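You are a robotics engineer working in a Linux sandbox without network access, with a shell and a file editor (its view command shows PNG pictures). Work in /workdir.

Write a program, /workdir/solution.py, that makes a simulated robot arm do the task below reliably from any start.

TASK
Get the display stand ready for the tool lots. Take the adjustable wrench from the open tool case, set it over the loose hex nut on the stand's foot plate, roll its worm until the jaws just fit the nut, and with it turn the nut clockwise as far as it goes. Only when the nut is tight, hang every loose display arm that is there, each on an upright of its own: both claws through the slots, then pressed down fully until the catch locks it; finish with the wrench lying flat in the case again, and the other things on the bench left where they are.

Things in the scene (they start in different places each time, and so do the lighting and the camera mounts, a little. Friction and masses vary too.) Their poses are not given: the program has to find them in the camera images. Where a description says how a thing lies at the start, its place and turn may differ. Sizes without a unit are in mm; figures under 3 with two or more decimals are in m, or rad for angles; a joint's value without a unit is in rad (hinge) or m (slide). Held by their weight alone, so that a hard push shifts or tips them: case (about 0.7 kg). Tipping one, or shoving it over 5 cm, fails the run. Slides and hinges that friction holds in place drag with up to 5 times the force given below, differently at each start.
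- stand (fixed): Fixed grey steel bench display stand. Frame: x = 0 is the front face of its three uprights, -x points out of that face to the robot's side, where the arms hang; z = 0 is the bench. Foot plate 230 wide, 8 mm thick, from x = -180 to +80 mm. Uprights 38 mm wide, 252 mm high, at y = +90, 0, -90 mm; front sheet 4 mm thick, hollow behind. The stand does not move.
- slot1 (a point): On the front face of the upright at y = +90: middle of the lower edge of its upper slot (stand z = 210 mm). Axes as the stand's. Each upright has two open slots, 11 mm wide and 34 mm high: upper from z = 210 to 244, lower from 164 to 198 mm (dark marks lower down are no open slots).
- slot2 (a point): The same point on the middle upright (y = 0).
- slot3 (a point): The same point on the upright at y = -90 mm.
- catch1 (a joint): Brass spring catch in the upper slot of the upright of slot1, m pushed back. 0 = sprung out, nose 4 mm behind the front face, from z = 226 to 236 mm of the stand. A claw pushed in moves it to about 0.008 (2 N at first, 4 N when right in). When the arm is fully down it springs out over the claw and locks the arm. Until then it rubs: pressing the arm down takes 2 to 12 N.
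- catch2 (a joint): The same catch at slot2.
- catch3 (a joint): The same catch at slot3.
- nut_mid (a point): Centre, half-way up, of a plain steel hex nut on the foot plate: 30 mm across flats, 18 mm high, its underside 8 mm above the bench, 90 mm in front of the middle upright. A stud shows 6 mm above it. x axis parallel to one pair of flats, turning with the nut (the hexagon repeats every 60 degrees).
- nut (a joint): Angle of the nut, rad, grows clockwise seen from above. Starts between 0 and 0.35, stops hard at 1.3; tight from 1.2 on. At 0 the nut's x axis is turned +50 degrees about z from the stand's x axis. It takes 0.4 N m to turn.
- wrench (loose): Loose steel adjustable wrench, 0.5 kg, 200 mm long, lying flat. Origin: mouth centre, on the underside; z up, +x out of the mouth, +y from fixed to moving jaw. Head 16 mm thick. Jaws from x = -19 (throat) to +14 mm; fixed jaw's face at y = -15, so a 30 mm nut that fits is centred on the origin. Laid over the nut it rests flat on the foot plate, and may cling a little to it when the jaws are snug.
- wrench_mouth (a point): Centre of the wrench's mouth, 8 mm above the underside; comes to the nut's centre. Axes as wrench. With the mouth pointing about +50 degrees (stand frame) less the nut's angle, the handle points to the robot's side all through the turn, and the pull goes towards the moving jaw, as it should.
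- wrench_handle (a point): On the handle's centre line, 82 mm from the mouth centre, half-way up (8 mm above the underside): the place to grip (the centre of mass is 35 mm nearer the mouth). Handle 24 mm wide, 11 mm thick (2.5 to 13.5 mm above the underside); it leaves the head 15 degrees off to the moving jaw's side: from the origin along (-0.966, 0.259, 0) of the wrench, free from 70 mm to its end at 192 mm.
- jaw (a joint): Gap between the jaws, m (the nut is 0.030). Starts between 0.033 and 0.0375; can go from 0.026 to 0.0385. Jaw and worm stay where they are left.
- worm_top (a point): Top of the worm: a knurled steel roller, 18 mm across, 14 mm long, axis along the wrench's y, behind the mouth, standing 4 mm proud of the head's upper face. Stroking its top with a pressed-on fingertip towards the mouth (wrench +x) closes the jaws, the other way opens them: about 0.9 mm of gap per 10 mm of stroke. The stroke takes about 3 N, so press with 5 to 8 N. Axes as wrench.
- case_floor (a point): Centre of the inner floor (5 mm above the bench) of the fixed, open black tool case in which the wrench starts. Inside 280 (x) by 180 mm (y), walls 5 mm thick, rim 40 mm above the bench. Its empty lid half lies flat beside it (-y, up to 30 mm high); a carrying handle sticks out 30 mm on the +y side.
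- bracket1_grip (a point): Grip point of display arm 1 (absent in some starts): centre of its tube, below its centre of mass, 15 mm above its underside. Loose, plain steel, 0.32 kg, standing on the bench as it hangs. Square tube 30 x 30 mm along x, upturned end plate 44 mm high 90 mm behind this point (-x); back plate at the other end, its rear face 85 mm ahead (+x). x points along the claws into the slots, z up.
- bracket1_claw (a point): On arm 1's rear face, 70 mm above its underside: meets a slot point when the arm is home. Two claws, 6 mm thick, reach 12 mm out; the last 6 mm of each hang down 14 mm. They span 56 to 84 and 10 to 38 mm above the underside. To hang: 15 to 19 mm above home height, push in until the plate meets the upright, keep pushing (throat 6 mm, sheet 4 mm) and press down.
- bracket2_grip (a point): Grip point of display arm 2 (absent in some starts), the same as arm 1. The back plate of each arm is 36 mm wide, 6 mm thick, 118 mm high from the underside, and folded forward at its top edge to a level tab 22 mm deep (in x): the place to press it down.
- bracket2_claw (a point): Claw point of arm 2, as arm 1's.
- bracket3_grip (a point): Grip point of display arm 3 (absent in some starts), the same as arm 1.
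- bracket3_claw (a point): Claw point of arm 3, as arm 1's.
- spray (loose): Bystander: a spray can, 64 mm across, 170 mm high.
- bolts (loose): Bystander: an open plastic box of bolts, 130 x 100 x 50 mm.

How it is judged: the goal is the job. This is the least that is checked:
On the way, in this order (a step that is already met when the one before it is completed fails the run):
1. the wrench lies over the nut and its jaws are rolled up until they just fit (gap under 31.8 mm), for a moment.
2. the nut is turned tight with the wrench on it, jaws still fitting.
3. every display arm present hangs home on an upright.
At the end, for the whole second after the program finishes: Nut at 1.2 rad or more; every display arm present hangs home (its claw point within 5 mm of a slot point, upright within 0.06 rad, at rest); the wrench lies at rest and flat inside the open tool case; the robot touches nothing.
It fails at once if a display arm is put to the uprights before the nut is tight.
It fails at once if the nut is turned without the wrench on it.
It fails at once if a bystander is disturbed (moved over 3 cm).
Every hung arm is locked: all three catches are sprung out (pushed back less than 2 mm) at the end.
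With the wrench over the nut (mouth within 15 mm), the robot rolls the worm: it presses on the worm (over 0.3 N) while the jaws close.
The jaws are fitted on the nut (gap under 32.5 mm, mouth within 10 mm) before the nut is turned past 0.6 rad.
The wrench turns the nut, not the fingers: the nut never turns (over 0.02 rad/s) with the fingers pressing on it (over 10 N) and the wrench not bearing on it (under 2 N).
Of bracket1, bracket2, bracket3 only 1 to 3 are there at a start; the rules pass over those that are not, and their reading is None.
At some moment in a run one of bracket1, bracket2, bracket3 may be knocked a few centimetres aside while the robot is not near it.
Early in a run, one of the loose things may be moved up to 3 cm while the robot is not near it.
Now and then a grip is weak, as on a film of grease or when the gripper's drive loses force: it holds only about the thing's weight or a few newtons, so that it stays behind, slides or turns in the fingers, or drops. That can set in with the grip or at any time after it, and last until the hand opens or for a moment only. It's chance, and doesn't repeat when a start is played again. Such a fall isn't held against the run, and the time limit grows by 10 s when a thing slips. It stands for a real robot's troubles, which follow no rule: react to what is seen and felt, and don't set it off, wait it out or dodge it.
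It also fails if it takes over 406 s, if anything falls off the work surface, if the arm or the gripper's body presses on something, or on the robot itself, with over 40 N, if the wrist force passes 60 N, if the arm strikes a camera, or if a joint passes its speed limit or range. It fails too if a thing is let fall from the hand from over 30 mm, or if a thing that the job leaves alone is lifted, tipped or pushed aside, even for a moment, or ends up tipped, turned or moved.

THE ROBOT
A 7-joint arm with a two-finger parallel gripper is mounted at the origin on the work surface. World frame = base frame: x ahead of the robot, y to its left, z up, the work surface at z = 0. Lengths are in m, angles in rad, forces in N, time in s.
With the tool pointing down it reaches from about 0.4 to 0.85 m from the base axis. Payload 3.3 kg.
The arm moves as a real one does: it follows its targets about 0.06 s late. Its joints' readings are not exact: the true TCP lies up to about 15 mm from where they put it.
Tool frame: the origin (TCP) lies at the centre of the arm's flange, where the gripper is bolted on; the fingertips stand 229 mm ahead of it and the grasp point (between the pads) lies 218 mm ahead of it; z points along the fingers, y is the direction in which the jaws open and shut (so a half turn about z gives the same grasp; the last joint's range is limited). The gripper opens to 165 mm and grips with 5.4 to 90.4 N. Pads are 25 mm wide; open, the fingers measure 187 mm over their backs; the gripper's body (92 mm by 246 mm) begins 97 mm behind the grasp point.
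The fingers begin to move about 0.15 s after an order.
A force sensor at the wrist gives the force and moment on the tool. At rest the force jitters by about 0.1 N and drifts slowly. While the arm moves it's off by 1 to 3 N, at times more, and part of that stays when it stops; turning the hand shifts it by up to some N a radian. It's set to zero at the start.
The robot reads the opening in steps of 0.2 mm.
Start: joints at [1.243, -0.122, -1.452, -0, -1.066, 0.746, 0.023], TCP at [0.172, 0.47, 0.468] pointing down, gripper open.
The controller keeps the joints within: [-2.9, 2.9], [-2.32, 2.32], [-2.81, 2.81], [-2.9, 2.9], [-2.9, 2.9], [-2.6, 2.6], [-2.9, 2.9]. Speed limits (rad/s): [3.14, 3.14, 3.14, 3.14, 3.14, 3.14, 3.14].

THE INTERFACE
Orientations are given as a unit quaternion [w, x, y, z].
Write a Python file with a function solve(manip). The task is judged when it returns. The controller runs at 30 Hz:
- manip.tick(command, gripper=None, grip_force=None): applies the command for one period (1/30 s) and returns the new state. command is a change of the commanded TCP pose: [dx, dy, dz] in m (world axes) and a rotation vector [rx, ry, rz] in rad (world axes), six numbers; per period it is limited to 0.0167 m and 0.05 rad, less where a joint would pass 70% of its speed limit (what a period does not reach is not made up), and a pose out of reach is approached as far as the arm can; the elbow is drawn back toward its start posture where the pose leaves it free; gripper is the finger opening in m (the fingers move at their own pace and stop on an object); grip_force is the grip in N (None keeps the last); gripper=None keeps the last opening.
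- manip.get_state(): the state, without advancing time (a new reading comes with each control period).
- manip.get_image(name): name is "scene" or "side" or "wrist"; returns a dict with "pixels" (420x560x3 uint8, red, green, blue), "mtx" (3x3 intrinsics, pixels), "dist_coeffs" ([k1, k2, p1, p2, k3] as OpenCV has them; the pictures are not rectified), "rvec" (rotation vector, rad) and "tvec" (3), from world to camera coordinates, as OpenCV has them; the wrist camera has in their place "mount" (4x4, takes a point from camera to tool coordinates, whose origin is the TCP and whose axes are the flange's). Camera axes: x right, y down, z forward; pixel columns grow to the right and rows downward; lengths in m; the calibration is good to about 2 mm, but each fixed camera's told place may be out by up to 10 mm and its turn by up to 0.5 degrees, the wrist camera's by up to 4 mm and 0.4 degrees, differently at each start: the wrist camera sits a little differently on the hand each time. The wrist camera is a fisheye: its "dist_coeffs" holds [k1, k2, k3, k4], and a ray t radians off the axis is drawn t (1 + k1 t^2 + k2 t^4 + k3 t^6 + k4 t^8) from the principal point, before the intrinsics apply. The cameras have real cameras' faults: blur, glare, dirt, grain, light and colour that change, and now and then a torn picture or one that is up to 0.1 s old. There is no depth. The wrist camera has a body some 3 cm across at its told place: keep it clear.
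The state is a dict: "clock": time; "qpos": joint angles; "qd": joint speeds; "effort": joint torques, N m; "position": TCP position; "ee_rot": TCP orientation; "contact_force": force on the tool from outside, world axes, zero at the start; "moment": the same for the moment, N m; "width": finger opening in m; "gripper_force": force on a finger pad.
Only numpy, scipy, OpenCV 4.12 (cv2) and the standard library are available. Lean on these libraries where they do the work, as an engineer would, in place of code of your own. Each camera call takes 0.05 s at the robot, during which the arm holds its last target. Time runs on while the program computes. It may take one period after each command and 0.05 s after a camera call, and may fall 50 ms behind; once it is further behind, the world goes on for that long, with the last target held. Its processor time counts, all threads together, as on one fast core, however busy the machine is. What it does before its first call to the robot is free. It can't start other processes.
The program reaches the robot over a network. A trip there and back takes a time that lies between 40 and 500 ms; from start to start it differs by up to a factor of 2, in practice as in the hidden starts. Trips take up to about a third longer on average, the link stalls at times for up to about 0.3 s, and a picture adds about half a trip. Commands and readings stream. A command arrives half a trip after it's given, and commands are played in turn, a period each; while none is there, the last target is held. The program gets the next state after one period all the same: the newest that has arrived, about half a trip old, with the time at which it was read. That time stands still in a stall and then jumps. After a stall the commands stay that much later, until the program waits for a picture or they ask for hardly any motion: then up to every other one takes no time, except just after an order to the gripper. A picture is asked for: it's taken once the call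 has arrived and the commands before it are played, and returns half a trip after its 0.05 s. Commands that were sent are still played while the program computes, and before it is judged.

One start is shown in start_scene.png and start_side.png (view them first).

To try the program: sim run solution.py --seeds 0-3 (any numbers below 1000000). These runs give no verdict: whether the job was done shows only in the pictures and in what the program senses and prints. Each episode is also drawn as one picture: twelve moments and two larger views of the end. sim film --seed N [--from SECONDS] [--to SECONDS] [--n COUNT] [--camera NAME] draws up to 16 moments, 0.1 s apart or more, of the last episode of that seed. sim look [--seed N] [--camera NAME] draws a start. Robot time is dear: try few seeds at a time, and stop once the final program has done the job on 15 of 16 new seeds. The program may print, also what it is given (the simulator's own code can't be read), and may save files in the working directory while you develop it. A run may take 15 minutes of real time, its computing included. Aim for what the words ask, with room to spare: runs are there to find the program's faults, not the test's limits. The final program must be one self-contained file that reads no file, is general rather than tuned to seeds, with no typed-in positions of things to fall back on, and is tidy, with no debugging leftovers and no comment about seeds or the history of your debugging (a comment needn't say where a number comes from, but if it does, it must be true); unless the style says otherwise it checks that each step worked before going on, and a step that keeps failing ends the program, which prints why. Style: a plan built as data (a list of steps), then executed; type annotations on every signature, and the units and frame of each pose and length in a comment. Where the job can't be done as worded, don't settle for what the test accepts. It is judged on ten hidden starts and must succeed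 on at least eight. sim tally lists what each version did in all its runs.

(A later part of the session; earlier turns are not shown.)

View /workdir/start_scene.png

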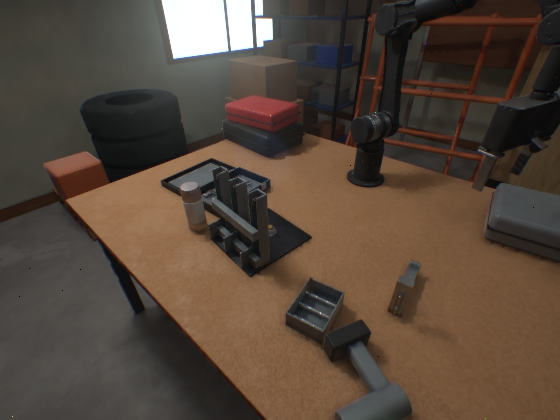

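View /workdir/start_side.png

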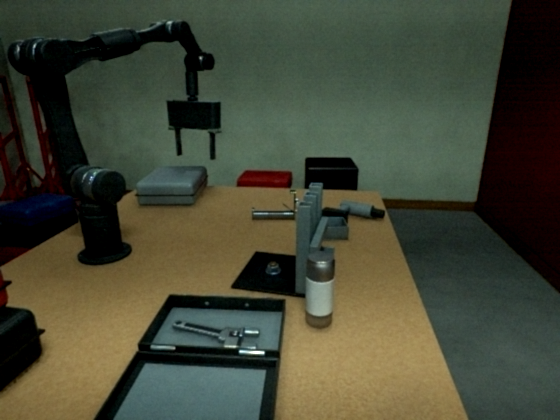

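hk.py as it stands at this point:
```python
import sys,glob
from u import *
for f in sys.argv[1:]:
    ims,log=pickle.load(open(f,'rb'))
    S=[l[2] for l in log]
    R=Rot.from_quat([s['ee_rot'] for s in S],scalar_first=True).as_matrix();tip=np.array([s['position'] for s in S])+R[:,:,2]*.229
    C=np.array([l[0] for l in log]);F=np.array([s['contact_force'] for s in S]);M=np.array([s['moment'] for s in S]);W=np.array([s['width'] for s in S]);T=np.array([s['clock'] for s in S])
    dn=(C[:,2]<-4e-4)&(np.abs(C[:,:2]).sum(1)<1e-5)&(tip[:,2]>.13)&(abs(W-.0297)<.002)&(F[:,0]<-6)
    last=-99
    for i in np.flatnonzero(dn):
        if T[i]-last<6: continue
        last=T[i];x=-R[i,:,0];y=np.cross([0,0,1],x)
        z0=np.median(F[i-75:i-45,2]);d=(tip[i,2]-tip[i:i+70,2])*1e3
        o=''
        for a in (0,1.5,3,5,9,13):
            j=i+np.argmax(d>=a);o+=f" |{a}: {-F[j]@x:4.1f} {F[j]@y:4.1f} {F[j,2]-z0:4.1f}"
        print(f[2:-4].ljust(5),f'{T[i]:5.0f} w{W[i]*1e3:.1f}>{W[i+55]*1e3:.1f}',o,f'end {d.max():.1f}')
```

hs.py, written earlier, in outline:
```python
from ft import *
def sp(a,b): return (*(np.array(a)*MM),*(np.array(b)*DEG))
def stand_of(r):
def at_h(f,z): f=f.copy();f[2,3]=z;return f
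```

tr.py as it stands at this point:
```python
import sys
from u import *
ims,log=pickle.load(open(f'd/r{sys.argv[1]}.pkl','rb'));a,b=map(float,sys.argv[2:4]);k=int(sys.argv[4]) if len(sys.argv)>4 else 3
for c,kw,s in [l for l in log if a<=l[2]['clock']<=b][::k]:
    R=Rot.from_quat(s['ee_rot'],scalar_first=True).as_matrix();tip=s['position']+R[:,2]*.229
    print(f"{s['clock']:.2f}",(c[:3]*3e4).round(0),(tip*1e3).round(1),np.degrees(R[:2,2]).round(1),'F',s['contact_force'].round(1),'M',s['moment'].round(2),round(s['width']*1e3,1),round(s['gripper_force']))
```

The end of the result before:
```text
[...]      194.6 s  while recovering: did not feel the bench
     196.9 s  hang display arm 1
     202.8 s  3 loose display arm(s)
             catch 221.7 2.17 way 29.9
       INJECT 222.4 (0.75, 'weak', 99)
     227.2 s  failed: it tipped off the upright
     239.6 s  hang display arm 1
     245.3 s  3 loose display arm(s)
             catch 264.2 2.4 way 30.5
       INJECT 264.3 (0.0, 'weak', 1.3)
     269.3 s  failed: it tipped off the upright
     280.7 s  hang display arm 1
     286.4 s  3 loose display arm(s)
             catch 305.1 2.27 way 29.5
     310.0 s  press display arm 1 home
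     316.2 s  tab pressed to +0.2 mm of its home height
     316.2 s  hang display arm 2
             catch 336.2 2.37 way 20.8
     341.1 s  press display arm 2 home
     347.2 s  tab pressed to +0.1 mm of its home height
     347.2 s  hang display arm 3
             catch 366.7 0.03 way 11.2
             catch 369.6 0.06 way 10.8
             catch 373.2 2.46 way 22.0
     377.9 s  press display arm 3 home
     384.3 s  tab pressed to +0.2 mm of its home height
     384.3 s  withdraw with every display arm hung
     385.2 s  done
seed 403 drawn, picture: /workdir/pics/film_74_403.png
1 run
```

```bash
cd /workdir && python3 hk.py d/r404.pkl d/r403.pkl; cat > hs6.py <<'E'
from hs import *
o=[]
for sd in sys.argv[1:]:
    r=Run(sd);S=stand_of(r)
    for k,st in held(r):
        v=r.view(k)[0];H=tool(st)@inverse(TIH);h=inverse(S)@H
        if h[2,3]<.168 or h[0,3]>-.112: continue
        g=H@pose((.008,0,-.0125));pv=v
        a=max((fit([v],TAB,g@pose((dx*MM,0,0)),sp((4,1,.5),(.3,.3,.5))) for dx in (-5,0,5)),key=lambda s:s.support)
        y=round(h[1,3]/.09)*.09
        f=max((fit([v],UPRIGHT,S@pose((dx*MM,y+dy*MM,0)),sp((4,3,.5),(.1,.1,.5)),(7,5,4,3,2.5)) for dx in (-6,0,6) for dy in (-5,0,5)),key=lambda s:s.support);p=apply(inverse(S)@f.frame,(0,0,.2))
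        s2=fit([v],STAND,f.frame@pose((0,-y,.252))@pose((0,0,-.252)),sp((2,2,1),(1,1,.7)));p2=apply(inverse(S)@s2.frame,(0,y,.2))
        ce=(apply(inverse(g)@a.frame,(.09,0,.047))-(.09,0,.047))*1e3
        print(sd.ljust(3),round(st['clock']),f'{y:5.2f} up {f.support:.2f} {p[0]*1e3:4.1f} {(p[1]-y)*1e3:4.1f} stand {s2.support:.2f} {(p2[1]-y)*1e3:4.1f}',desc(inverse(S)@s2.frame)[3:],'tab',round(a.support,2),ce.round(1),'hand',desc(h)-[0,y*1e3,0,0,0,0])
        if y>0 and sd in('403','404'): o.append(lab(draw(v,[(UPRIGHT,f.frame),(TAB,a.frame)],(210,70,370,190),5),sd))
if o: cv2.imwrite('m.png',tile(o,2))
E
python3 hs6.py 404 403 210 108 22 20 5; python3 tr.py 404 191.5 201 6
```

View /workdir/m.png

```text
r404    137 w29.5>29.5  |0: 10.9  0.8  4.1 |1.5: 10.5  0.3  7.2 |3: 10.9  0.4  7.0 |5: 11.1  0.7  6.6 |9: 11.1  0.3  7.2 |13: 10.9 -0.4  7.1 end 16.8
r404    165 w29.5>29.5  |0: 11.7  0.1  3.7 |1.5: 12.6 -0.0  7.5 |3: 11.8 -0.8  7.0 |5: 12.0 -0.2  6.2 |9: 11.6 -0.4  6.9 |13: 12.0 -0.6  7.8 end 16.7
r404    199 w29.7>29.5  |0: 11.0  1.5  3.2 |1.5: 11.2  1.3  6.2 |3: 11.3 -0.2  6.5 |5: 11.2 -0.6  6.7 |9: 11.4 -0.3  7.0 |13: 11.6 -0.9  7.0 end 16.5
r403    179 w30.0>30.0  |0:  6.6  0.5 -1.2 |1.5:  4.7  0.5 -1.8 |3:  5.1  0.5 -1.2 |5:  4.4  0.5 -0.7 |9:  4.6  0.9  0.6 |13:  6.6  0.5 -1.2 end 12.7
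r403    222 w29.5>30.0  |0: 14.7  1.0  6.6 |1.5: 11.9 -0.6  7.2 |3: 11.4 -0.3  6.9 |5:  6.1  0.1  2.5 |9:  7.8  1.1 14.1 |13: 14.7  1.0  6.6 end 10.4
r403    265 w30.0>29.5  |0:  6.2 -0.1 -2.2 |1.5:  5.3  0.3 -1.1 |3:  4.8  0.9 -1.2 |5:  6.6  0.4  3.7 |9:  6.2 -0.1 -2.2 |13:  6.2 -0.1 -2.2 end 7.7
r403    306 w29.5>29.5  |0: 15.3  1.2  6.6 |1.5: 10.9  0.2  6.5 |3: 11.3 -1.0  6.8 |5: 10.7 -0.5  6.6 |9: 11.0 -0.4  7.3 |13: 11.5 -0.7  6.9 end 16.9
r403    337 w29.5>29.5  |0: 13.7  0.3  4.5 |1.5: 11.2 -0.4  6.8 |3: 11.2 -0.1  6.5 |5: 11.7 -0.3  6.4 |9: 11.3 -0.4  7.0 |13: 11.9 -0.2  7.1 end 16.8
r403    374 w29.7>29.5  |0: 12.7 -0.8  3.4 |1.5: 11.1  1.4  7.0 |3: 10.8  0.1  6.6 |5: 11.2  0.4  6.6 |9: 10.4 -0.2  6.7 |13:  9.9  0.4  6.5 end 16.1
404 133 -0.09 up 0.77 -5.7  4.5 stand 0.37  4.4 [-0.3  0.  -0.4] tab 0.7 [-0.1 -0.6  0.1] hand [-124.9   -0.2  169.6    0.    -0.    -0.1]
404 162  0.00 up 0.70 -7.4  5.4 stand 0.29  5.2 [-0.3 -0.5 -0.2] tab 0.79 [ 0.3 -1.   0.2] hand [-125.    -0.7  169.9   -0.    -0.    -0.1]
404 190  0.09 up 0.49 -9.5  6.5 stand 0.33  5.5 [-0.2  0.7  0.1] tab 0.8 [-1.8  0.6 -0.2] hand [-124.3   -0.6  170.     0.    -0.    -0.1]
403 176 -0.09 up 0.64 -1.9  1.4 stand 0.37  0.7 [-0.5 -0.6  0.2] tab 0.84 [1.4 1.5 0.1] hand [-124.9    0.   169.6    0.    -0.    -0. ]
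403 218 -0.09 up 0.63 -1.8  1.6 stand 0.37  1.2 [-0.2 -0.6  0.2] tab 0.55 [-2.9 -0.6  0. ] hand [-124.9   -0.1  169.5    0.    -0.    -0. ]
403 261 -0.09 up 0.63 -1.7  1.5 stand 0.37  1.0 [-0.5 -0.6  0.2] tab 0.53 [-3.7  1.1 -0. ] hand [-124.9    0.2  169.6    0.    -0.    -0. ]
403 301 -0.09 up 0.64 -1.9  1.3 stand 0.37  1.1 [-0.3 -0.6  0.2] tab 0.54 [-2.9 -0.7  0.1] hand [-124.9    0.   169.6    0.     0.    -0. ]
403 333  0.00 up 0.62 -1.5  2.7 stand 0.31  1.7 [-0.6 -0.6 -0.3] tab 0.9 [ 0.5 -0.6  0.1] hand [-124.7   -0.4  169.7    0.    -0.    -0.1]
403 364  0.09 up 0.69 -0.8  3.9 stand 0.33  3.4 [-0.6 -0.2  0.6] tab 0.87 [-1.2  1.5  0. ] hand [-124.1   -0.6  169.9    0.    -0.    -0.1]
210 142 -0.09 up 0.73 -1.9  1.3 stand 0.53  1.5 [-0.2 -0.7  0. ] tab 0.95 [-8.8  0.5 -0. ] hand [-120.9   -0.2  169.9    0.    -0.    -0. ]
210 204  0.00 up 0.59 -1.6  2.2 stand 0.46  2.6 [ 0.  -0.7 -0.2] tab 0.97 [-4.8  1.5 -0.1] hand [-120.8   -0.4  169.9    0.    -0.    -0. ]
210 235  0.09 up 0.71 -0.8  3.7 stand 0.41  3.6 [-0.4 -0.4 -0.4] tab 0.96 [-7.1  0.8  0. ] hand [-121.4   -1.4  168.3   -0.1    0.1   -0.1]
108 172 -0.09 up 0.57 -3.8  1.5 stand 0.55  1.4 [-0.2 -0.4  0.8] tab 0.6 [-1.9  0.4 -0.1] hand [-121.1   -0.3  169.7   -0.    -0.    -0.1]
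108 202  0.00 up 0.48 -3.8  4.3 stand 0.51  3.0 [-0.2 -0.7 -0.1] tab 0.69 [-2.6 -0.2  0. ] hand [-120.7   -0.4  170.1    0.    -0.    -0.1]
108 233  0.09 up 0.53 -4.4  4.9 stand 0.34  3.0 [-0.3 -0.1 -0.2] tab 0.92 [ 0.9 -1.6 -0. ] hand [-120.2   -0.6  170.1    0.    -0.    -0.1]
191.51 [14. -0.  0.] [536.5  23.9 176.5] [0. 0.] F [ 0.4  0.2 -3.7] M [-0.04  0.03  0.  ] 29.7 84
191.70 [14. -0.  0.] [536.6  23.8 176.1] [-0.  0.] F [-0.5 -0.3 -3.6] M [-0.04  0.06 -0.01] 29.7 84
191.92 [14. -0.  0.] [540.2  23.9 176.2] [0. 0.] F [ 0.6  0.1 -3.6] M [-0.03 -0.01 -0.  ] 29.7 84
192.12 [14. -0.  0.] [543.5  24.  176.4] [0. 0.] F [ 0.4  0.1 -3. ] M [-0.04  0.01 -0.01] 29.7 84
192.31 [14. -0.  0.] [546.3  23.9 176.4] [0. 0.] F [ 0.1 -0.  -3.3] M [-0.03 -0.01 -0.01] 29.7 84
192.51 [14. -0.  0.] [548.1  23.8 176.4] [-0.2 -0. ] F [-0.1 -0.1 -3.8] M [-0.03  0.08 -0.  ] 29.7 84
192.71 [14. -0.  0.] [548.3  23.7 176. ] [-0.5 -0. ] F [-6.3 -0.5 -1.5] M [-0.03  1.28 -0.01] 29.7 84
192.91 [-57.   1.  -0.] [548.4  23.4 175.7] [-0.8 -0.1] F [-10.3  -0.4   0.2] M [0.   2.02 0.01] 29.7 84
193.12 [-3.  2.  0.] [548.1  23.5 176.7] [-0.2 -0. ] F [-1.4  0.2 -4.2] M [0.01 0.31 0.03] 29.7 84
193.32 [-18.  10.   0.] [542.3  23.4 177.2] [0. 0.] F [ 0.4  0.  -1.5] M [-0.05  0.07  0.01] 29.7 84
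193.51 [0. 0. 0.] [540.4  25.  176.7] [0.3 0. ] F [ 0.7  0.1 -4. ] M [-0.02 -0.01 -0.02] 29.7 84
193.72 [0. 0. 0.] [536.4  27.4 176.6] [ 0. -0.] F [-0.2  0.1 -3.8] M [-0.03  0.04  0.01] 29.7 84
193.90 [0. 0. 0.] [536.8  27.8 176.5] [0.1 0. ] F [ 0.2 -0.1 -3.9] M [-0.02  0.05  0.  ] 29.7 84
194.11 [14. -0.  0.] [537.1  26.8 176.5] [ 0.1 -0. ] F [ 0.5  0.2 -3.5] M [-0.04  0.03  0.  ] 29.7 84
194.31 [14. -0.  0.] [536.3  26.4 175.8] [-0.1 -0. ] F [ 0.3 -0.  -4. ] M [-0.04  0.03 -0.02] 29.7 84
194.51 [14. -0.  0.] [540.3  26.3 176.2] [-0. -0.] F [ 0.5  0.1 -3.7] M [-0.03 -0.01  0.01] 29.7 84
194.68 [14. -0.  0.] [543.3  26.3 176.4] [-0. -0.] F [ 0.1 -0.1 -3.5] M [-0.03  0.    0.  ] 29.7 84
194.90 [14. -0.  0.] [546.6  26.3 176.4] [-0. -0.] F [ 0.4  0.5 -3.6] M [-0.02  0.02  0.  ] 29.7 84
195.11 [14. -0.  0.] [547.9  26.2 176.4] [-0.3 -0. ] F [-0.1 -0.  -2.9] M [-0.02  0.17  0.01] 29.7 84
195.32 [-10.   0.   0.] [548.1  26.1 175.9] [-0.6 -0. ] F [-7.2 -0.2 -1.3] M [-0.01  1.5   0.01] 29.7 84
195.52 [-55.   1.  -0.] [548.1  26.1 175.8] [-0.9 -0.1] F [-10.   -0.4  -0. ] M [-0.05  2.    0.  ] 29.7 84
195.72 [-9. -9.  0.] [547.9  26.1 176.8] [ 0. -0.] F [ 0.3 -0.2 -4. ] M [-0.03  0.04  0.01] 29.7 84
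195.92 [-17. -17.   0.] [541.3  25.9 177. ] [-0. -0.] F [-0.5  0.1 -4. ] M [-0.02  0.13 -0.01] 29.7 84
196.11 [0. 0. 0.] [539.2  24.4 176.7] [0.2 0. ] F [ 0.2 -0.5 -2.8] M [-0.05  0.06 -0.  ] 29.7 84
196.29 [0. 0. 0.] [536.   20.9 176.6] [-0.1  0. ] F [ 0.  -0.  -3.3] M [-0.03  0.06  0.02] 29.7 84
196.52 [0. 0. 0.] [537.2  20.7 176.5] [0.1 0. ] F [ 0.2 -0.2 -3.3] M [-0.03  0.04 -0.  ] 29.7 84
196.70 [14. -0.  0.] [537.3  20.8 176.5] [0.1 0. ] F [ 0.3 -0.1 -3.3] M [-0.02 -0.03 -0.01] 29.7 84
196.92 [14. -0.  0.] [536.4  20.7 175.7] [-0.1  0. ] F [-0.5 -0.2 -3.7] M [-0.02  0.04 -0.02] 29.7 84
197.10 [14. -0.  0.] [540.1  21.1 176.1] [-0.  0.] F [ 0.2  0.6 -3.4] M [-0.03 -0.01  0.01] 29.7 84
197.32 [14. -0.  0.] [543.8  21.5 176.3] [-0.  0.] F [ 0.3  0.1 -3.3] M [-0.02  0.    0.01] 29.7 84
197.50 [14. -0.  0.] [546.6  21.7 176.4] [-0.  0.] F [ 0.2  0.5 -3.7] M [-0.03  0.01  0.  ] 29.7 84
197.69 [14. -0.  0.] [549.3  21.9 176.4] [-0.  0.] F [ 0.6  0.  -3.2] M [-0.04  0.02 -0.01] 29.7 84
197.91 [14. -0.  0.] [552.2  22.  176.4] [-0.  0.] F [ 0.2  0.1 -3.8] M [-0.04  0.12 -0.02] 29.7 84
198.12 [14. -0.  0.] [553.1  21.9 176.2] [-0.3 -0. ] F [-2.2  0.2 -3.4] M [-0.03  0.39 -0.02] 29.7 84
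198.30 [14. -0.  0.] [556.3  22.  176.1] [-0.2  0. ] F [-2.7  0.2 -3.8] M [-0.03  0.58 -0.  ] 29.7 84
198.52 [14. -0.  0.] [559.5  22.  176. ] [-0.2 -0. ] F [-4.2 -0.2 -4.4] M [-0.04  0.81 -0.01] 29.7 84
198.68 [-3.  0.  0.] [560.1  21.8 175.9] [-0.4 -0. ] F [-7.7  0.8 -1.9] M [0.21 1.63 0.  ] 29.7 84
198.91 [-5.  1.  0.] [560.1  21.7 175.9] [-0.7 -0. ] F [-10.9   1.5  -0.5] M [0.4  2.26 0.01] 29.7 84
199.12 [  0.   0. -16.] [560.1  21.7 175.9] [-0.7 -0. ] F [-11.1   1.4  -0.4] M [0.42 2.29 0.  ] 29.7 84
199.28 [  0.   0. -16.] [560.1  21.7 175.8] [-0.7 -0. ] F [-10.3   1.6   0.1] M [0.37 2.14 0.02] 29.7 84
199.50 [  0.   0. -16.] [560.2  21.7 173.7] [-0.7 -0. ] F [-11.4   0.5   3. ] M [0.2  2.06 0.21] 29.5 85
199.70 [  0.   0. -16.] [560.2  21.6 170.9] [-0.6 -0. ] F [-11.   -0.    3.3] M [-0.05  2.05  0.1 ] 29.5 84
199.91 [  0.   0. -16.] [560.3  21.6 168. ] [-0.6 -0. ] F [-11.3  -0.5   3.7] M [-0.06  2.06  0.11] 29.5 84
200.11 [  0.   0. -16.] [560.3  21.6 165.1] [-0.6 -0. ] F [-11.1  -0.3   3.1] M [-0.06  2.05  0.09] 29.5 84
200.31 [  0.   0. -16.] [560.3  21.6 162.3] [-0.6 -0. ] F [-11.7  -0.9   3.9] M [-0.06  2.05  0.07] 29.5 84
200.52 [0. 0. 0.] [560.4  21.6 159.5] [-0.5 -0. ] F [-11.7  -0.9   6.9] M [-0.06  2.23  0.11] 29.5 84
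200.71 [0. 0. 0.] [560.4  21.5 159.4] [-0.5 -0. ] F [-12.2  -0.7   7.5] M [-0.02  2.25  0.14] 29.5 84
200.92 [0. 0. 0.] [560.4  21.5 159.4] [-0.5 -0. ] F [-12.3  -0.8   7.5] M [-0.04  2.27  0.13] 29.5 84
```

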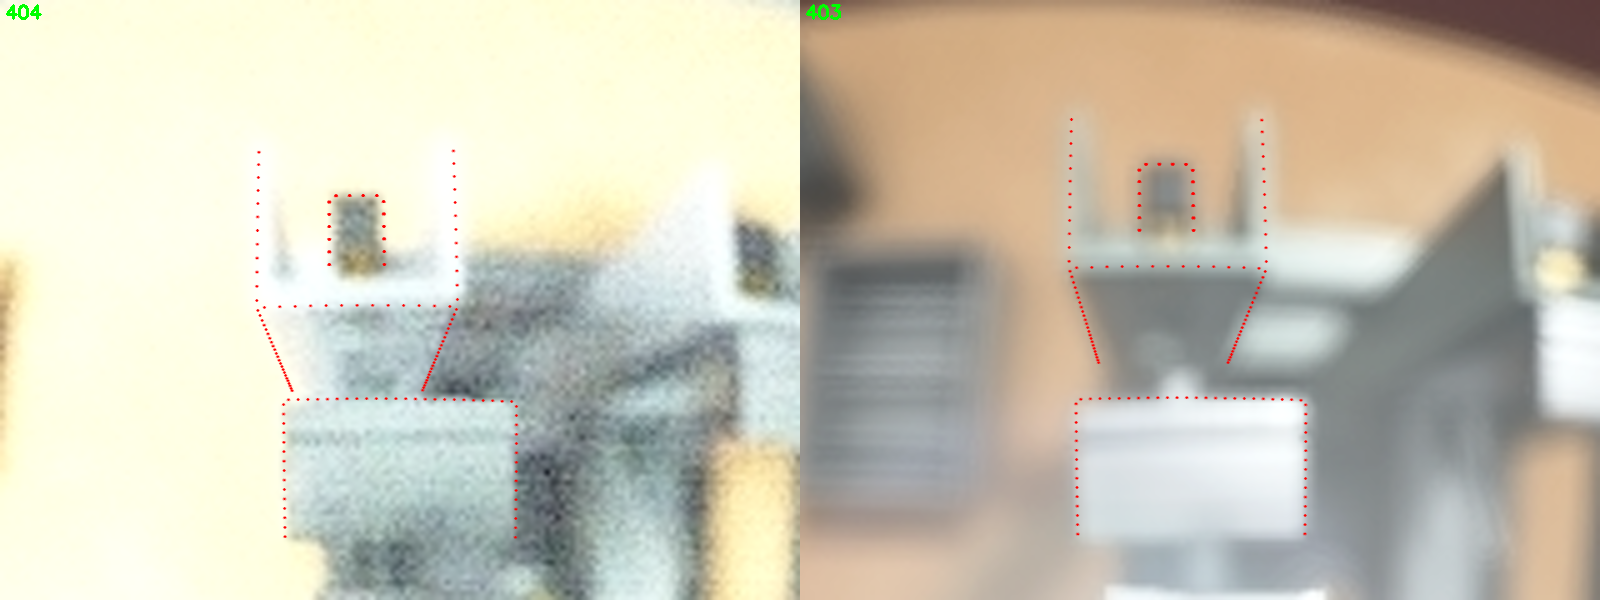

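```bash
cd /workdir && cat > hs7.py <<'E'
from hs import *
o=[]
for sd in sys.argv[1:]:
    r=Run(sd);S=stand_of(r);print('mount',desc(r.M),desc(r.ims[0][1]['mount']))
    for k,st in held(r):
        v=r.view(k)[0];H=tool(st)@inverse(TIH);h=inverse(S)@H
        g=H@pose((.008,0,-.0125));pv=v
        a=max((fit([v],TAB,g@pose((dx*MM,0,0)),sp((4,1,.5),(.3,.3,.5))) for dx in (-5,0,5)),key=lambda s:s.support)
        y=round(h[1,3]/.09)*.09
        f=max((fit([v],UPRIGHT,S@pose((dx*MM,y+dy*MM,0)),sp((4,3,.5),(.1,.1,.5)),(7,5,4,3,2.5)) for dx in (-6,0,6) for dy in (-5,0,5)),key=lambda s:s.support);p=apply(inverse(S)@f.frame,(0,0,.2))
        ce=(apply(inverse(g)@a.frame,(.09,0,.047))-(.09,0,.047))*1e3
        t=apply(inverse(f.frame)@a.frame,(.085,0,.118))*1e3
        print(sd.ljust(3),round(st['clock']),f'{y:5.2f} w{st["width"]*1e3:.1f} up {f.support:.2f} {p[0]*1e3:4.1f} {(p[1]-y)*1e3:4.1f}','tab',round(a.support,2),ce.round(1),'tab in upright',t.round(1),'hand',desc(h)-[0,y*1e3,0,0,0,0])
E
python3 hs7.py 404 403; python3 tr.py 403 363.5 374.5 9
```

```text
mount [-68.1   7.4  18.9 -12.1  -0.3 -89.9] [-70.1   3.8  19.  -12.2  -0.  -90. ]
404 133 -0.09 w29.5 up 0.77 -5.7  4.5 tab 0.7 [-0.1 -0.6  0.1] tab in upright [-26.4  -5.5 275.2] hand [-124.9   -0.2  169.6    0.    -0.    -0.1]
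404 140 -0.09 w29.5 up 0.49 -5.8  4.7 tab 0.79 [ 2.8 -0.2  0. ] tab in upright [  2.8  -0.8 257.7] hand [-99.3   3.8 152.8  -0.1   0.2   0.1]
404 162  0.00 w29.5 up 0.70 -7.4  5.4 tab 0.79 [ 0.3 -1.   0.2] tab in upright [-24.4  -7.4 275.5] hand [-125.    -0.7  169.9   -0.    -0.    -0.1]
404 168  0.00 w29.5 up 0.48 -6.8  5.1 tab 0.8 [ 2.8 -1.   0.2] tab in upright [  1.2   0.3 258.1] hand [-101.8    6.5  152.9   -0.     0.3    0. ]
404 190  0.09 w29.7 up 0.49 -9.5  6.5 tab 0.8 [-1.8  0.6 -0.2] tab in upright [-23.5  -6.6 275.5] hand [-124.3   -0.6  170.     0.    -0.    -0.1]
404 202  0.09 w29.5 up 0.54 -9.4  5.5 tab 0.79 [ 1.4  0.2 -0.2] tab in upright [  3.   -0.7 258.3] hand [-101.1    3.6  153.2   -0.     0.2    0.6]
mount [-68.2   7.5  17.1 -12.2   0.  -90. ] [-70.1   3.8  19.  -12.2  -0.  -90. ]
403 176 -0.09 w29.7 up 0.64 -1.9  1.4 tab 0.84 [1.4 1.5 0.1] tab in upright [-28.6   0.3 275.1] hand [-124.9    0.   169.6    0.    -0.    -0. ]
403 218 -0.09 w29.5 up 0.63 -1.8  1.6 tab 0.55 [-2.9 -0.6  0. ] tab in upright [-33.   -2.3 275.1] hand [-124.9   -0.1  169.5    0.    -0.    -0. ]
403 261 -0.09 w29.7 up 0.63 -1.7  1.5 tab 0.53 [-3.7  1.1 -0. ] tab in upright [-33.8  -0.2 275.1] hand [-124.9    0.2  169.6    0.    -0.    -0. ]
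403 268 -0.09 w29.5 up 0.51  0.4  2.7 tab 0.4 [ 0.6  1.2 -0. ] tab in upright [ 10.7  -0.7 267.1] hand [-82.4   0.6 161.5  -0.1  -0.1   0. ]
403 301 -0.09 w29.5 up 0.64 -1.9  1.3 tab 0.54 [-2.9 -0.7  0.1] tab in upright [-32.9  -2.1 275.1] hand [-124.9    0.   169.6    0.     0.    -0. ]
403 309 -0.09 w29.5 up 0.51 -1.7  2.9 tab 0.74 [-8.3 -0.5  0.1] tab in upright [ -0.4  -1.7 258.3] hand [-87.1   1.8 152.9  -0.    0.2  -0. ]
403 333  0.00 w29.5 up 0.62 -1.5  2.7 tab 0.9 [ 0.5 -0.6  0.1] tab in upright [-29.7  -3.8 275.3] hand [-124.7   -0.4  169.7    0.    -0.    -0.1]
403 340  0.00 w29.5 up 0.40 -0.2  3.5 tab 0.88 [ 1.5 -0.6  0.1] tab in upright [ -0.8  -1.  258.3] hand [-95.8   3.2 153.   -0.    0.2  -0. ]
403 364  0.09 w29.7 up 0.69 -0.8  3.9 tab 0.87 [-1.2  1.5  0. ] tab in upright [-31.5  -3.1 275.5] hand [-124.1   -0.6  169.9    0.    -0.    -0.1]
403 377  0.09 w29.5 up 0.39 -0.2  3.5 tab 0.77 [-1.  -0.6  0.1] tab in upright [ -0.4  -3.2 258.5] hand [-92.9   1.  153.2   0.    0.2  -0. ]
363.51 [ 85. -73.   0.] [521.1 145.7 177.2] [0.  0.1] F [ 0.5 -0.4 -1.3] M [-0.01  0.02  0.  ] 29.7 84
363.81 [0. 0. 0.] [567.4 104.2 177.1] [ 0.1 -0. ] F [ 1.6 -1.1 -1.1] M [-0.32 -0.18 -0.01] 29.7 84
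364.55 [28. 17. -3.] [574.2 100.  177.3] [0. 0.] F [ 0.3 -0.4 -2.6] M [-0.05 -0.01  0.01] 29.7 84
364.85 [0. 0. 0.] [575.5 101.2 177.9] [-0.2 -0. ] F [-0.6 -0.7 -2.4] M [-0.06  0.04 -0.  ] 29.7 84
365.16 [0. 0. 0.] [581.5 105.2 176.9] [0.1 0. ] F [ 0.1 -0.6 -3.2] M [-0.05 -0.    0.02] 29.7 84
365.42 [14.  1.  0.] [581.2 105.7 176.9] [0.1 0. ] F [ 0.4 -0.3 -3. ] M [-0.04 -0.01 -0.  ] 29.7 84
365.76 [14.  1.  0.] [583.5 104.9 176.7] [-0.  0.] F [ 1.2 -0.9 -2.9] M [-0.04 -0.05  0.01] 29.7 84
366.04 [14.  1.  0.] [587.5 104.6 176.8] [0. 0.] F [ 0.  -0.4 -2.7] M [-0.04 -0.02  0.  ] 29.7 84
366.35 [14.  1.  0.] [591.9 104.9 176.8] [0. 0.] F [ 0.5 -0.3 -3. ] M [-0.04 -0.02 -0.  ] 29.7 84
366.66 [14.  1.  0.] [592.7 104.8 176.4] [-0.5 -0.1] F [-6.  -0.6 -1.6] M [-0.18  1.17  0.01] 29.7 84
366.93 [-49.  -5.  -0.] [592.8 104.7 176. ] [-0.9 -0.2] F [-10.9  -1.9   0.8] M [-0.25  2.2   0.  ] 29.7 84
367.23 [-26.   8.   0.] [592.6 104.5 176.6] [-0.5 -0.1] F [-4.4 -1.3 -2.2] M [-0.1   0.88  0.03] 29.7 84
367.56 [0. 0. 0.] [587.5 104.2 176.9] [0.2 0. ] F [ 1.3 -0.6 -2.7] M [-0.02 -0.12  0.  ] 29.7 84
367.83 [0. 0. 0.] [580.8 105.7 177. ] [-0. -0.] F [ 0.4 -0.2 -2.9] M [-0.03  0.03 -0.01] 29.7 84
368.15 [0. 0. 0.] [581.5 107.3 176.9] [0.1 0. ] F [ 0.5 -0.2 -2.8] M [-0.05 -0.02 -0.01] 29.7 84
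368.45 [14.  1.  0.] [581.6 106.8 176.9] [0.1 0. ] F [ 0.6 -0.4 -2.8] M [-0.05 -0.03 -0.  ] 29.7 84
368.75 [14.  1.  0.] [583.1 106.4 176.5] [-0. -0.] F [ 0.3 -0.5 -2.9] M [-0.03 -0.01 -0.  ] 29.7 84
369.03 [14.  1.  0.] [588.2 107.  176.8] [ 0. -0.] F [ 1.  -0.4 -2.5] M [-0.02 -0.01  0.01] 29.7 84
369.33 [14.  1.  0.] [592.2 107.4 176.7] [-0. -0.] F [-0.1 -0.3 -2.4] M [-0.03  0.03  0.01] 29.7 84
369.65 [-27.  -3.   0.] [592.3 107.2 176.2] [-0.6 -0.1] F [-7.9 -1.1  0.1] M [-0.2   1.58 -0.02] 29.7 84
369.96 [-10.  -1.   0.] [592.3 107.2 175.9] [-1.1 -0.2] F [-12.8  -2.2   2.1] M [-0.39  2.54 -0.02] 29.7 84
370.21 [-16. -16.   0.] [592.2 107.4 177.2] [0.2 0. ] F [ 0.1 -0.6 -2.5] M [-0.05  0.02  0.  ] 29.7 84
370.55 [0. 0. 0.] [583.6 103.9 176.9] [0.1 0. ] F [ 0.8  0.1 -2.1] M [-0.06  0.01 -0.  ] 29.7 84
370.86 [0. 0. 0.] [582.4 100.2 176.9] [0.1 0. ] F [ 1.8 -0.6 -2.6] M [-0.03 -0.18  0.01] 29.7 84
371.16 [14.  1.  0.] [582.2 101.5 176.9] [0.1 0. ] F [ 0.5 -0.3 -2.5] M [-0.04 -0.02 -0.  ] 29.7 84
371.45 [14.  1.  0.] [582.2 101.6 176.9] [0.1 0. ] F [ 0.5 -0.3 -2.3] M [-0.05 -0.01  0.02] 29.7 84
371.75 [14.  1.  0.] [585.5 102.3 176.6] [0. 0.] F [-0.  -0.4 -3. ] M [-0.05 -0.03 -0.01] 29.7 84
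372.03 [14.  1.  0.] [590.  103.  176.7] [0. 0.] F [ 0.4 -0.2 -2.5] M [-0.03 -0.02  0.  ] 29.7 84
372.32 [14.  1.  0.] [594.3 102.9 176.8] [0. 0.] F [ 0.  -0.7 -2.5] M [-0.06  0.01  0.  ] 29.7 84
372.65 [14.  1.  0.] [596.6 102.8 176.6] [-0.3 -0. ] F [-1.6 -0.7 -2.6] M [-0.07  0.35 -0.  ] 29.7 84
372.94 [14.  1.  0.] [601.4 103.3 176.4] [-0.2 -0. ] F [-2.8 -1.1 -2.9] M [-0.12  0.62 -0.01] 29.7 84
373.25 [-5.  0.  0.] [604.1 103.7 176.2] [-0.4 -0.1] F [-7.4 -1.3 -1.8] M [-0.17  1.57 -0.1 ] 29.7 84
373.55 [-2.  0.  0.] [604.1 103.7 176. ] [-0.9 -0.2] F [-12.4  -1.7   0.4] M [-0.26  2.55 -0.17] 29.7 84
373.85 [  0.   0. -16.] [604.1 103.7 176.3] [-0.8 -0.1] F [-10.   -1.7  -1.8] M [-0.27  2.02 -0.13] 29.7 84
374.16 [  0.   0. -16.] [604.9 104.4 174. ] [-0.6 -0.1] F [-11.   0.   4.] M [0.06 1.85 0.01] 29.5 85
374.43 [  0.   0. -16.] [605.  104.4 170.1] [-0.5 -0. ] F [-10.9  -0.9   4.3] M [-0.12  1.79 -0.03] 29.5 85
```

```bash
cd /workdir && cat > hs8.py <<'E'
from hs import *
r=Run(403);o=[]
for k,st in held(r):
    if round(st['clock']) in (176,218,261,301,333,364):
        v=r.view(k)[0];c=draw(v,[],(220,110,360,330),4)
        for x in range(0,560,80): cv2.line(c,(x,0),(x,880),(0,0,255),1)
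        o.append(lab(c,f"{st['clock']:.0f} {st['width']*1e3:.1f}"))
cv2.imwrite('m.png',tile([o[i] for i in (0,1,4,5)],4))
E
python3 hs8.py; python3 tr.py 403 359.3 363 3;
```

View /workdir/m.png

```text
359.31 [0. 0. 0.] [461.9 454.8  20.7] [0. 0.] F [ 0.6 -0.5 -0.2] M [-0.03 -0.04  0.  ] 52.0 0
359.39 [0. 0. 0.] [461.9 454.8  20.7] [0. 0.] F [ 0.7 -0.4 -0.1] M [-0.03 -0.03 -0.  ] 52.0 0
359.48 [0. 0. 0.] [461.9 454.8  20.7] [0. 0.] F [ 0.7 -0.5 -0.2] M [-0.04 -0.03  0.02] 52.0 0
359.60 [0. 0. 0.] [461.9 454.8  20.7] [0. 0.] F [ 0.7 -0.5 -0.2] M [-0.02 -0.03  0.01] 46.2 0
359.70 [0. 0. 0.] [461.9 455.   20.7] [0.1 0. ] F [-0.5 -0.3 -1.9] M [-0.    0.06 -0.  ] 29.7 84
359.81 [0. 0. 0.] [461.9 455.   20.7] [0.1 0. ] F [ 0.4 -0.5  0.1] M [-0.04  0.04 -0.05] 29.7 84
359.86 [0. 0. 0.] [461.9 455.   20.7] [0.1 0. ] F [ 0.2 -0.4 -0.2] M [-0.02  0.04 -0.07] 29.7 84
360.01 [ 0.  0. 51.] [461.9 455.   20.7] [0.1 0. ] F [ 0.3 -0.3 -0. ] M [ 0.01  0.02 -0.08] 29.7 84
360.09 [  0.   0. 101.] [462.  455.   20.7] [0.1 0. ] F [ 0.5 -0.1 -0.1] M [ 0.04 -0.03 -0.07] 29.7 84
360.20 [  0.   0. 141.] [461.9 455.   20.7] [0.1 0. ] F [ 0.8  0.2 -0.1] M [ 0.11 -0.1  -0.08] 29.7 84
360.28 [  0.   0. 170.] [461.2 454.2  21. ] [-0.  -0.1] F [ 0.4 -0.2 -3.5] M [ 0.03 -0.06 -0.  ] 29.7 84
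360.39 [  0.   0. 188.] [459.7 452.6  24.9] [-0.3 -0.3] F [-0.1 -1.1 -4.8] M [-0.04  0.02 -0.  ] 29.7 84
360.49 [  0.   0. 195.] [460.7 453.4  36.3] [-0.2 -0.2] F [-2.  -1.2 -2.9] M [-0.04  0.02 -0.02] 29.7 84
360.60 [  0.   0. 192.] [461.9 454.5  54.5] [-0. -0.] F [ 0.1 -0.6 -3.6] M [-0.02 -0.03 -0.  ] 29.7 84
360.69 [  0.   0. 177.] [462.1 454.8  71.7] [0. 0.] F [ 0.5 -0.1 -2.8] M [-0.03 -0.02 -0.01] 29.7 84
360.81 [  0.   0. 152.] [462.3 454.9  94.7] [0.1 0.1] F [-0.1  0.  -2.1] M [-0.01  0.01 -0.01] 29.7 84
360.91 [  0.   0. 116.] [462.3 455.  114.4] [0.1 0.1] F [-0.  -0.4 -2.1] M [-0.03 -0.01 -0.01] 29.7 84
361.00 [ 0.  0. 69.] [462.3 455.  131.7] [0.1 0.1] F [-0.9 -0.9 -2.5] M [-0.02 -0.01 -0.01] 29.7 84
361.11 [ 0.  0. 11.] [462.5 455.1 149.2] [0.1 0.1] F [-1.2 -0.9 -0.5] M [-0.05  0.01  0.01] 29.7 84
361.21 [  4. -45.   0.] [462.  454.7 161.1] [0. 0.] F [-0.2 -1.3 -2.7] M [-0.04  0.03 -0.  ] 29.7 84
361.29 [  9. -93.   0.] [462.2 454.8 170.3] [0.1 0. ] F [-1.1 -0.8 -1.9] M [ 0.   -0.01 -0.  ] 29.7 84
361.40 [  13. -134.    0.] [462.4 455.  177.2] [0.1 0.1] F [ 0.1 -0.4 -2.2] M [-0.01  0.01  0.  ] 29.7 84
361.49 [  17. -169.    0.] [462.1 454.8 178.2] [0.1 0.1] F [-0.2 -0.  -3.8] M [-0.    0.02  0.  ] 29.7 84
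361.61 [  19. -197.    0.] [462.3 449.9 179.1] [0.1 0.1] F [-0.1  0.3 -2.2] M [ 0.11 -0.01  0.01] 29.7 84
361.70 [  21. -219.    0.] [463.1 440.2 178.6] [0.  0.1] F [ 0.9  0.1 -2.4] M [0.07 0.01 0.  ] 29.7 84
361.81 [  23. -234.    0.] [464.6 424.4 178.2] [0.  0.1] F [-0.5  0.4 -2.6] M [ 0.06 -0.    0.  ] 29.7 84
361.88 [  24. -242.    0.] [466.  411.1 178. ] [0.  0.1] F [-0.9  1.  -3.9] M [ 0.05 -0.   -0.02] 29.7 84
361.99 [  24. -245.    0.] [468.2 389.4 178. ] [0.  0.1] F [ 0.3 -0.2 -3.8] M [0.03 0.   0.  ] 29.7 84
362.10 [  24. -240.    0.] [470.6 365.4 178.1] [0.  0.1] F [-0.6 -1.1 -3.4] M [ 0.01 -0.01 -0.02] 29.7 84
362.16 [  22. -229.    0.] [471.9 351.8 178.2] [0.  0.1] F [-0.2  1.4 -5.7] M [ 0.01 -0.02 -0.  ] 29.7 84
362.30 [  21. -212.    0.] [475.3 317.5 178.3] [0.  0.1] F [ 0.9  1.3 -5.8] M [-0.01 -0.01 -0.  ] 29.7 84
362.40 [  18. -188.    0.] [477.7 293.  178.3] [0.  0.1] F [-0.5 -0.5 -2.5] M [-0.04 -0.02 -0.01] 29.7 84
362.50 [  15. -158.    0.] [480.3 268.6 178.4] [0.  0.1] F [-1.2 -1.7 -3.4] M [-0.04 -0.   -0.01] 29.7 84
362.60 [  12. -121.    0.] [483.  244.8 178.4] [0.  0.1] F [-0.7 -0.3 -4.4] M [-0.05  0.    0.  ] 29.7 84
362.71 [  8. -77.   0.] [485.3 221.9 178.5] [0.1 0. ] F [ 1.2 -1.5 -3. ] M [-0.09 -0.02  0.  ] 29.7 84
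362.77 [  3. -27.   0.] [486.3 211.  178.5] [0.1 0. ] F [ 0.7 -1.9 -2.6] M [-0.09  0.    0.  ] 29.7 84
362.90 [ 40. -34.   0.] [488.3 189.9 178.5] [0.1 0. ] F [-0.6 -1.4 -3.1] M [-0.13 -0.01 -0.  ] 29.7 84
362.99 [104. -89.   0.] [489.2 179.4 178.3] [0.1 0. ] F [ 0.5 -0.1 -3.1] M [-0.1  -0.03 -0.01] 29.7 84
```

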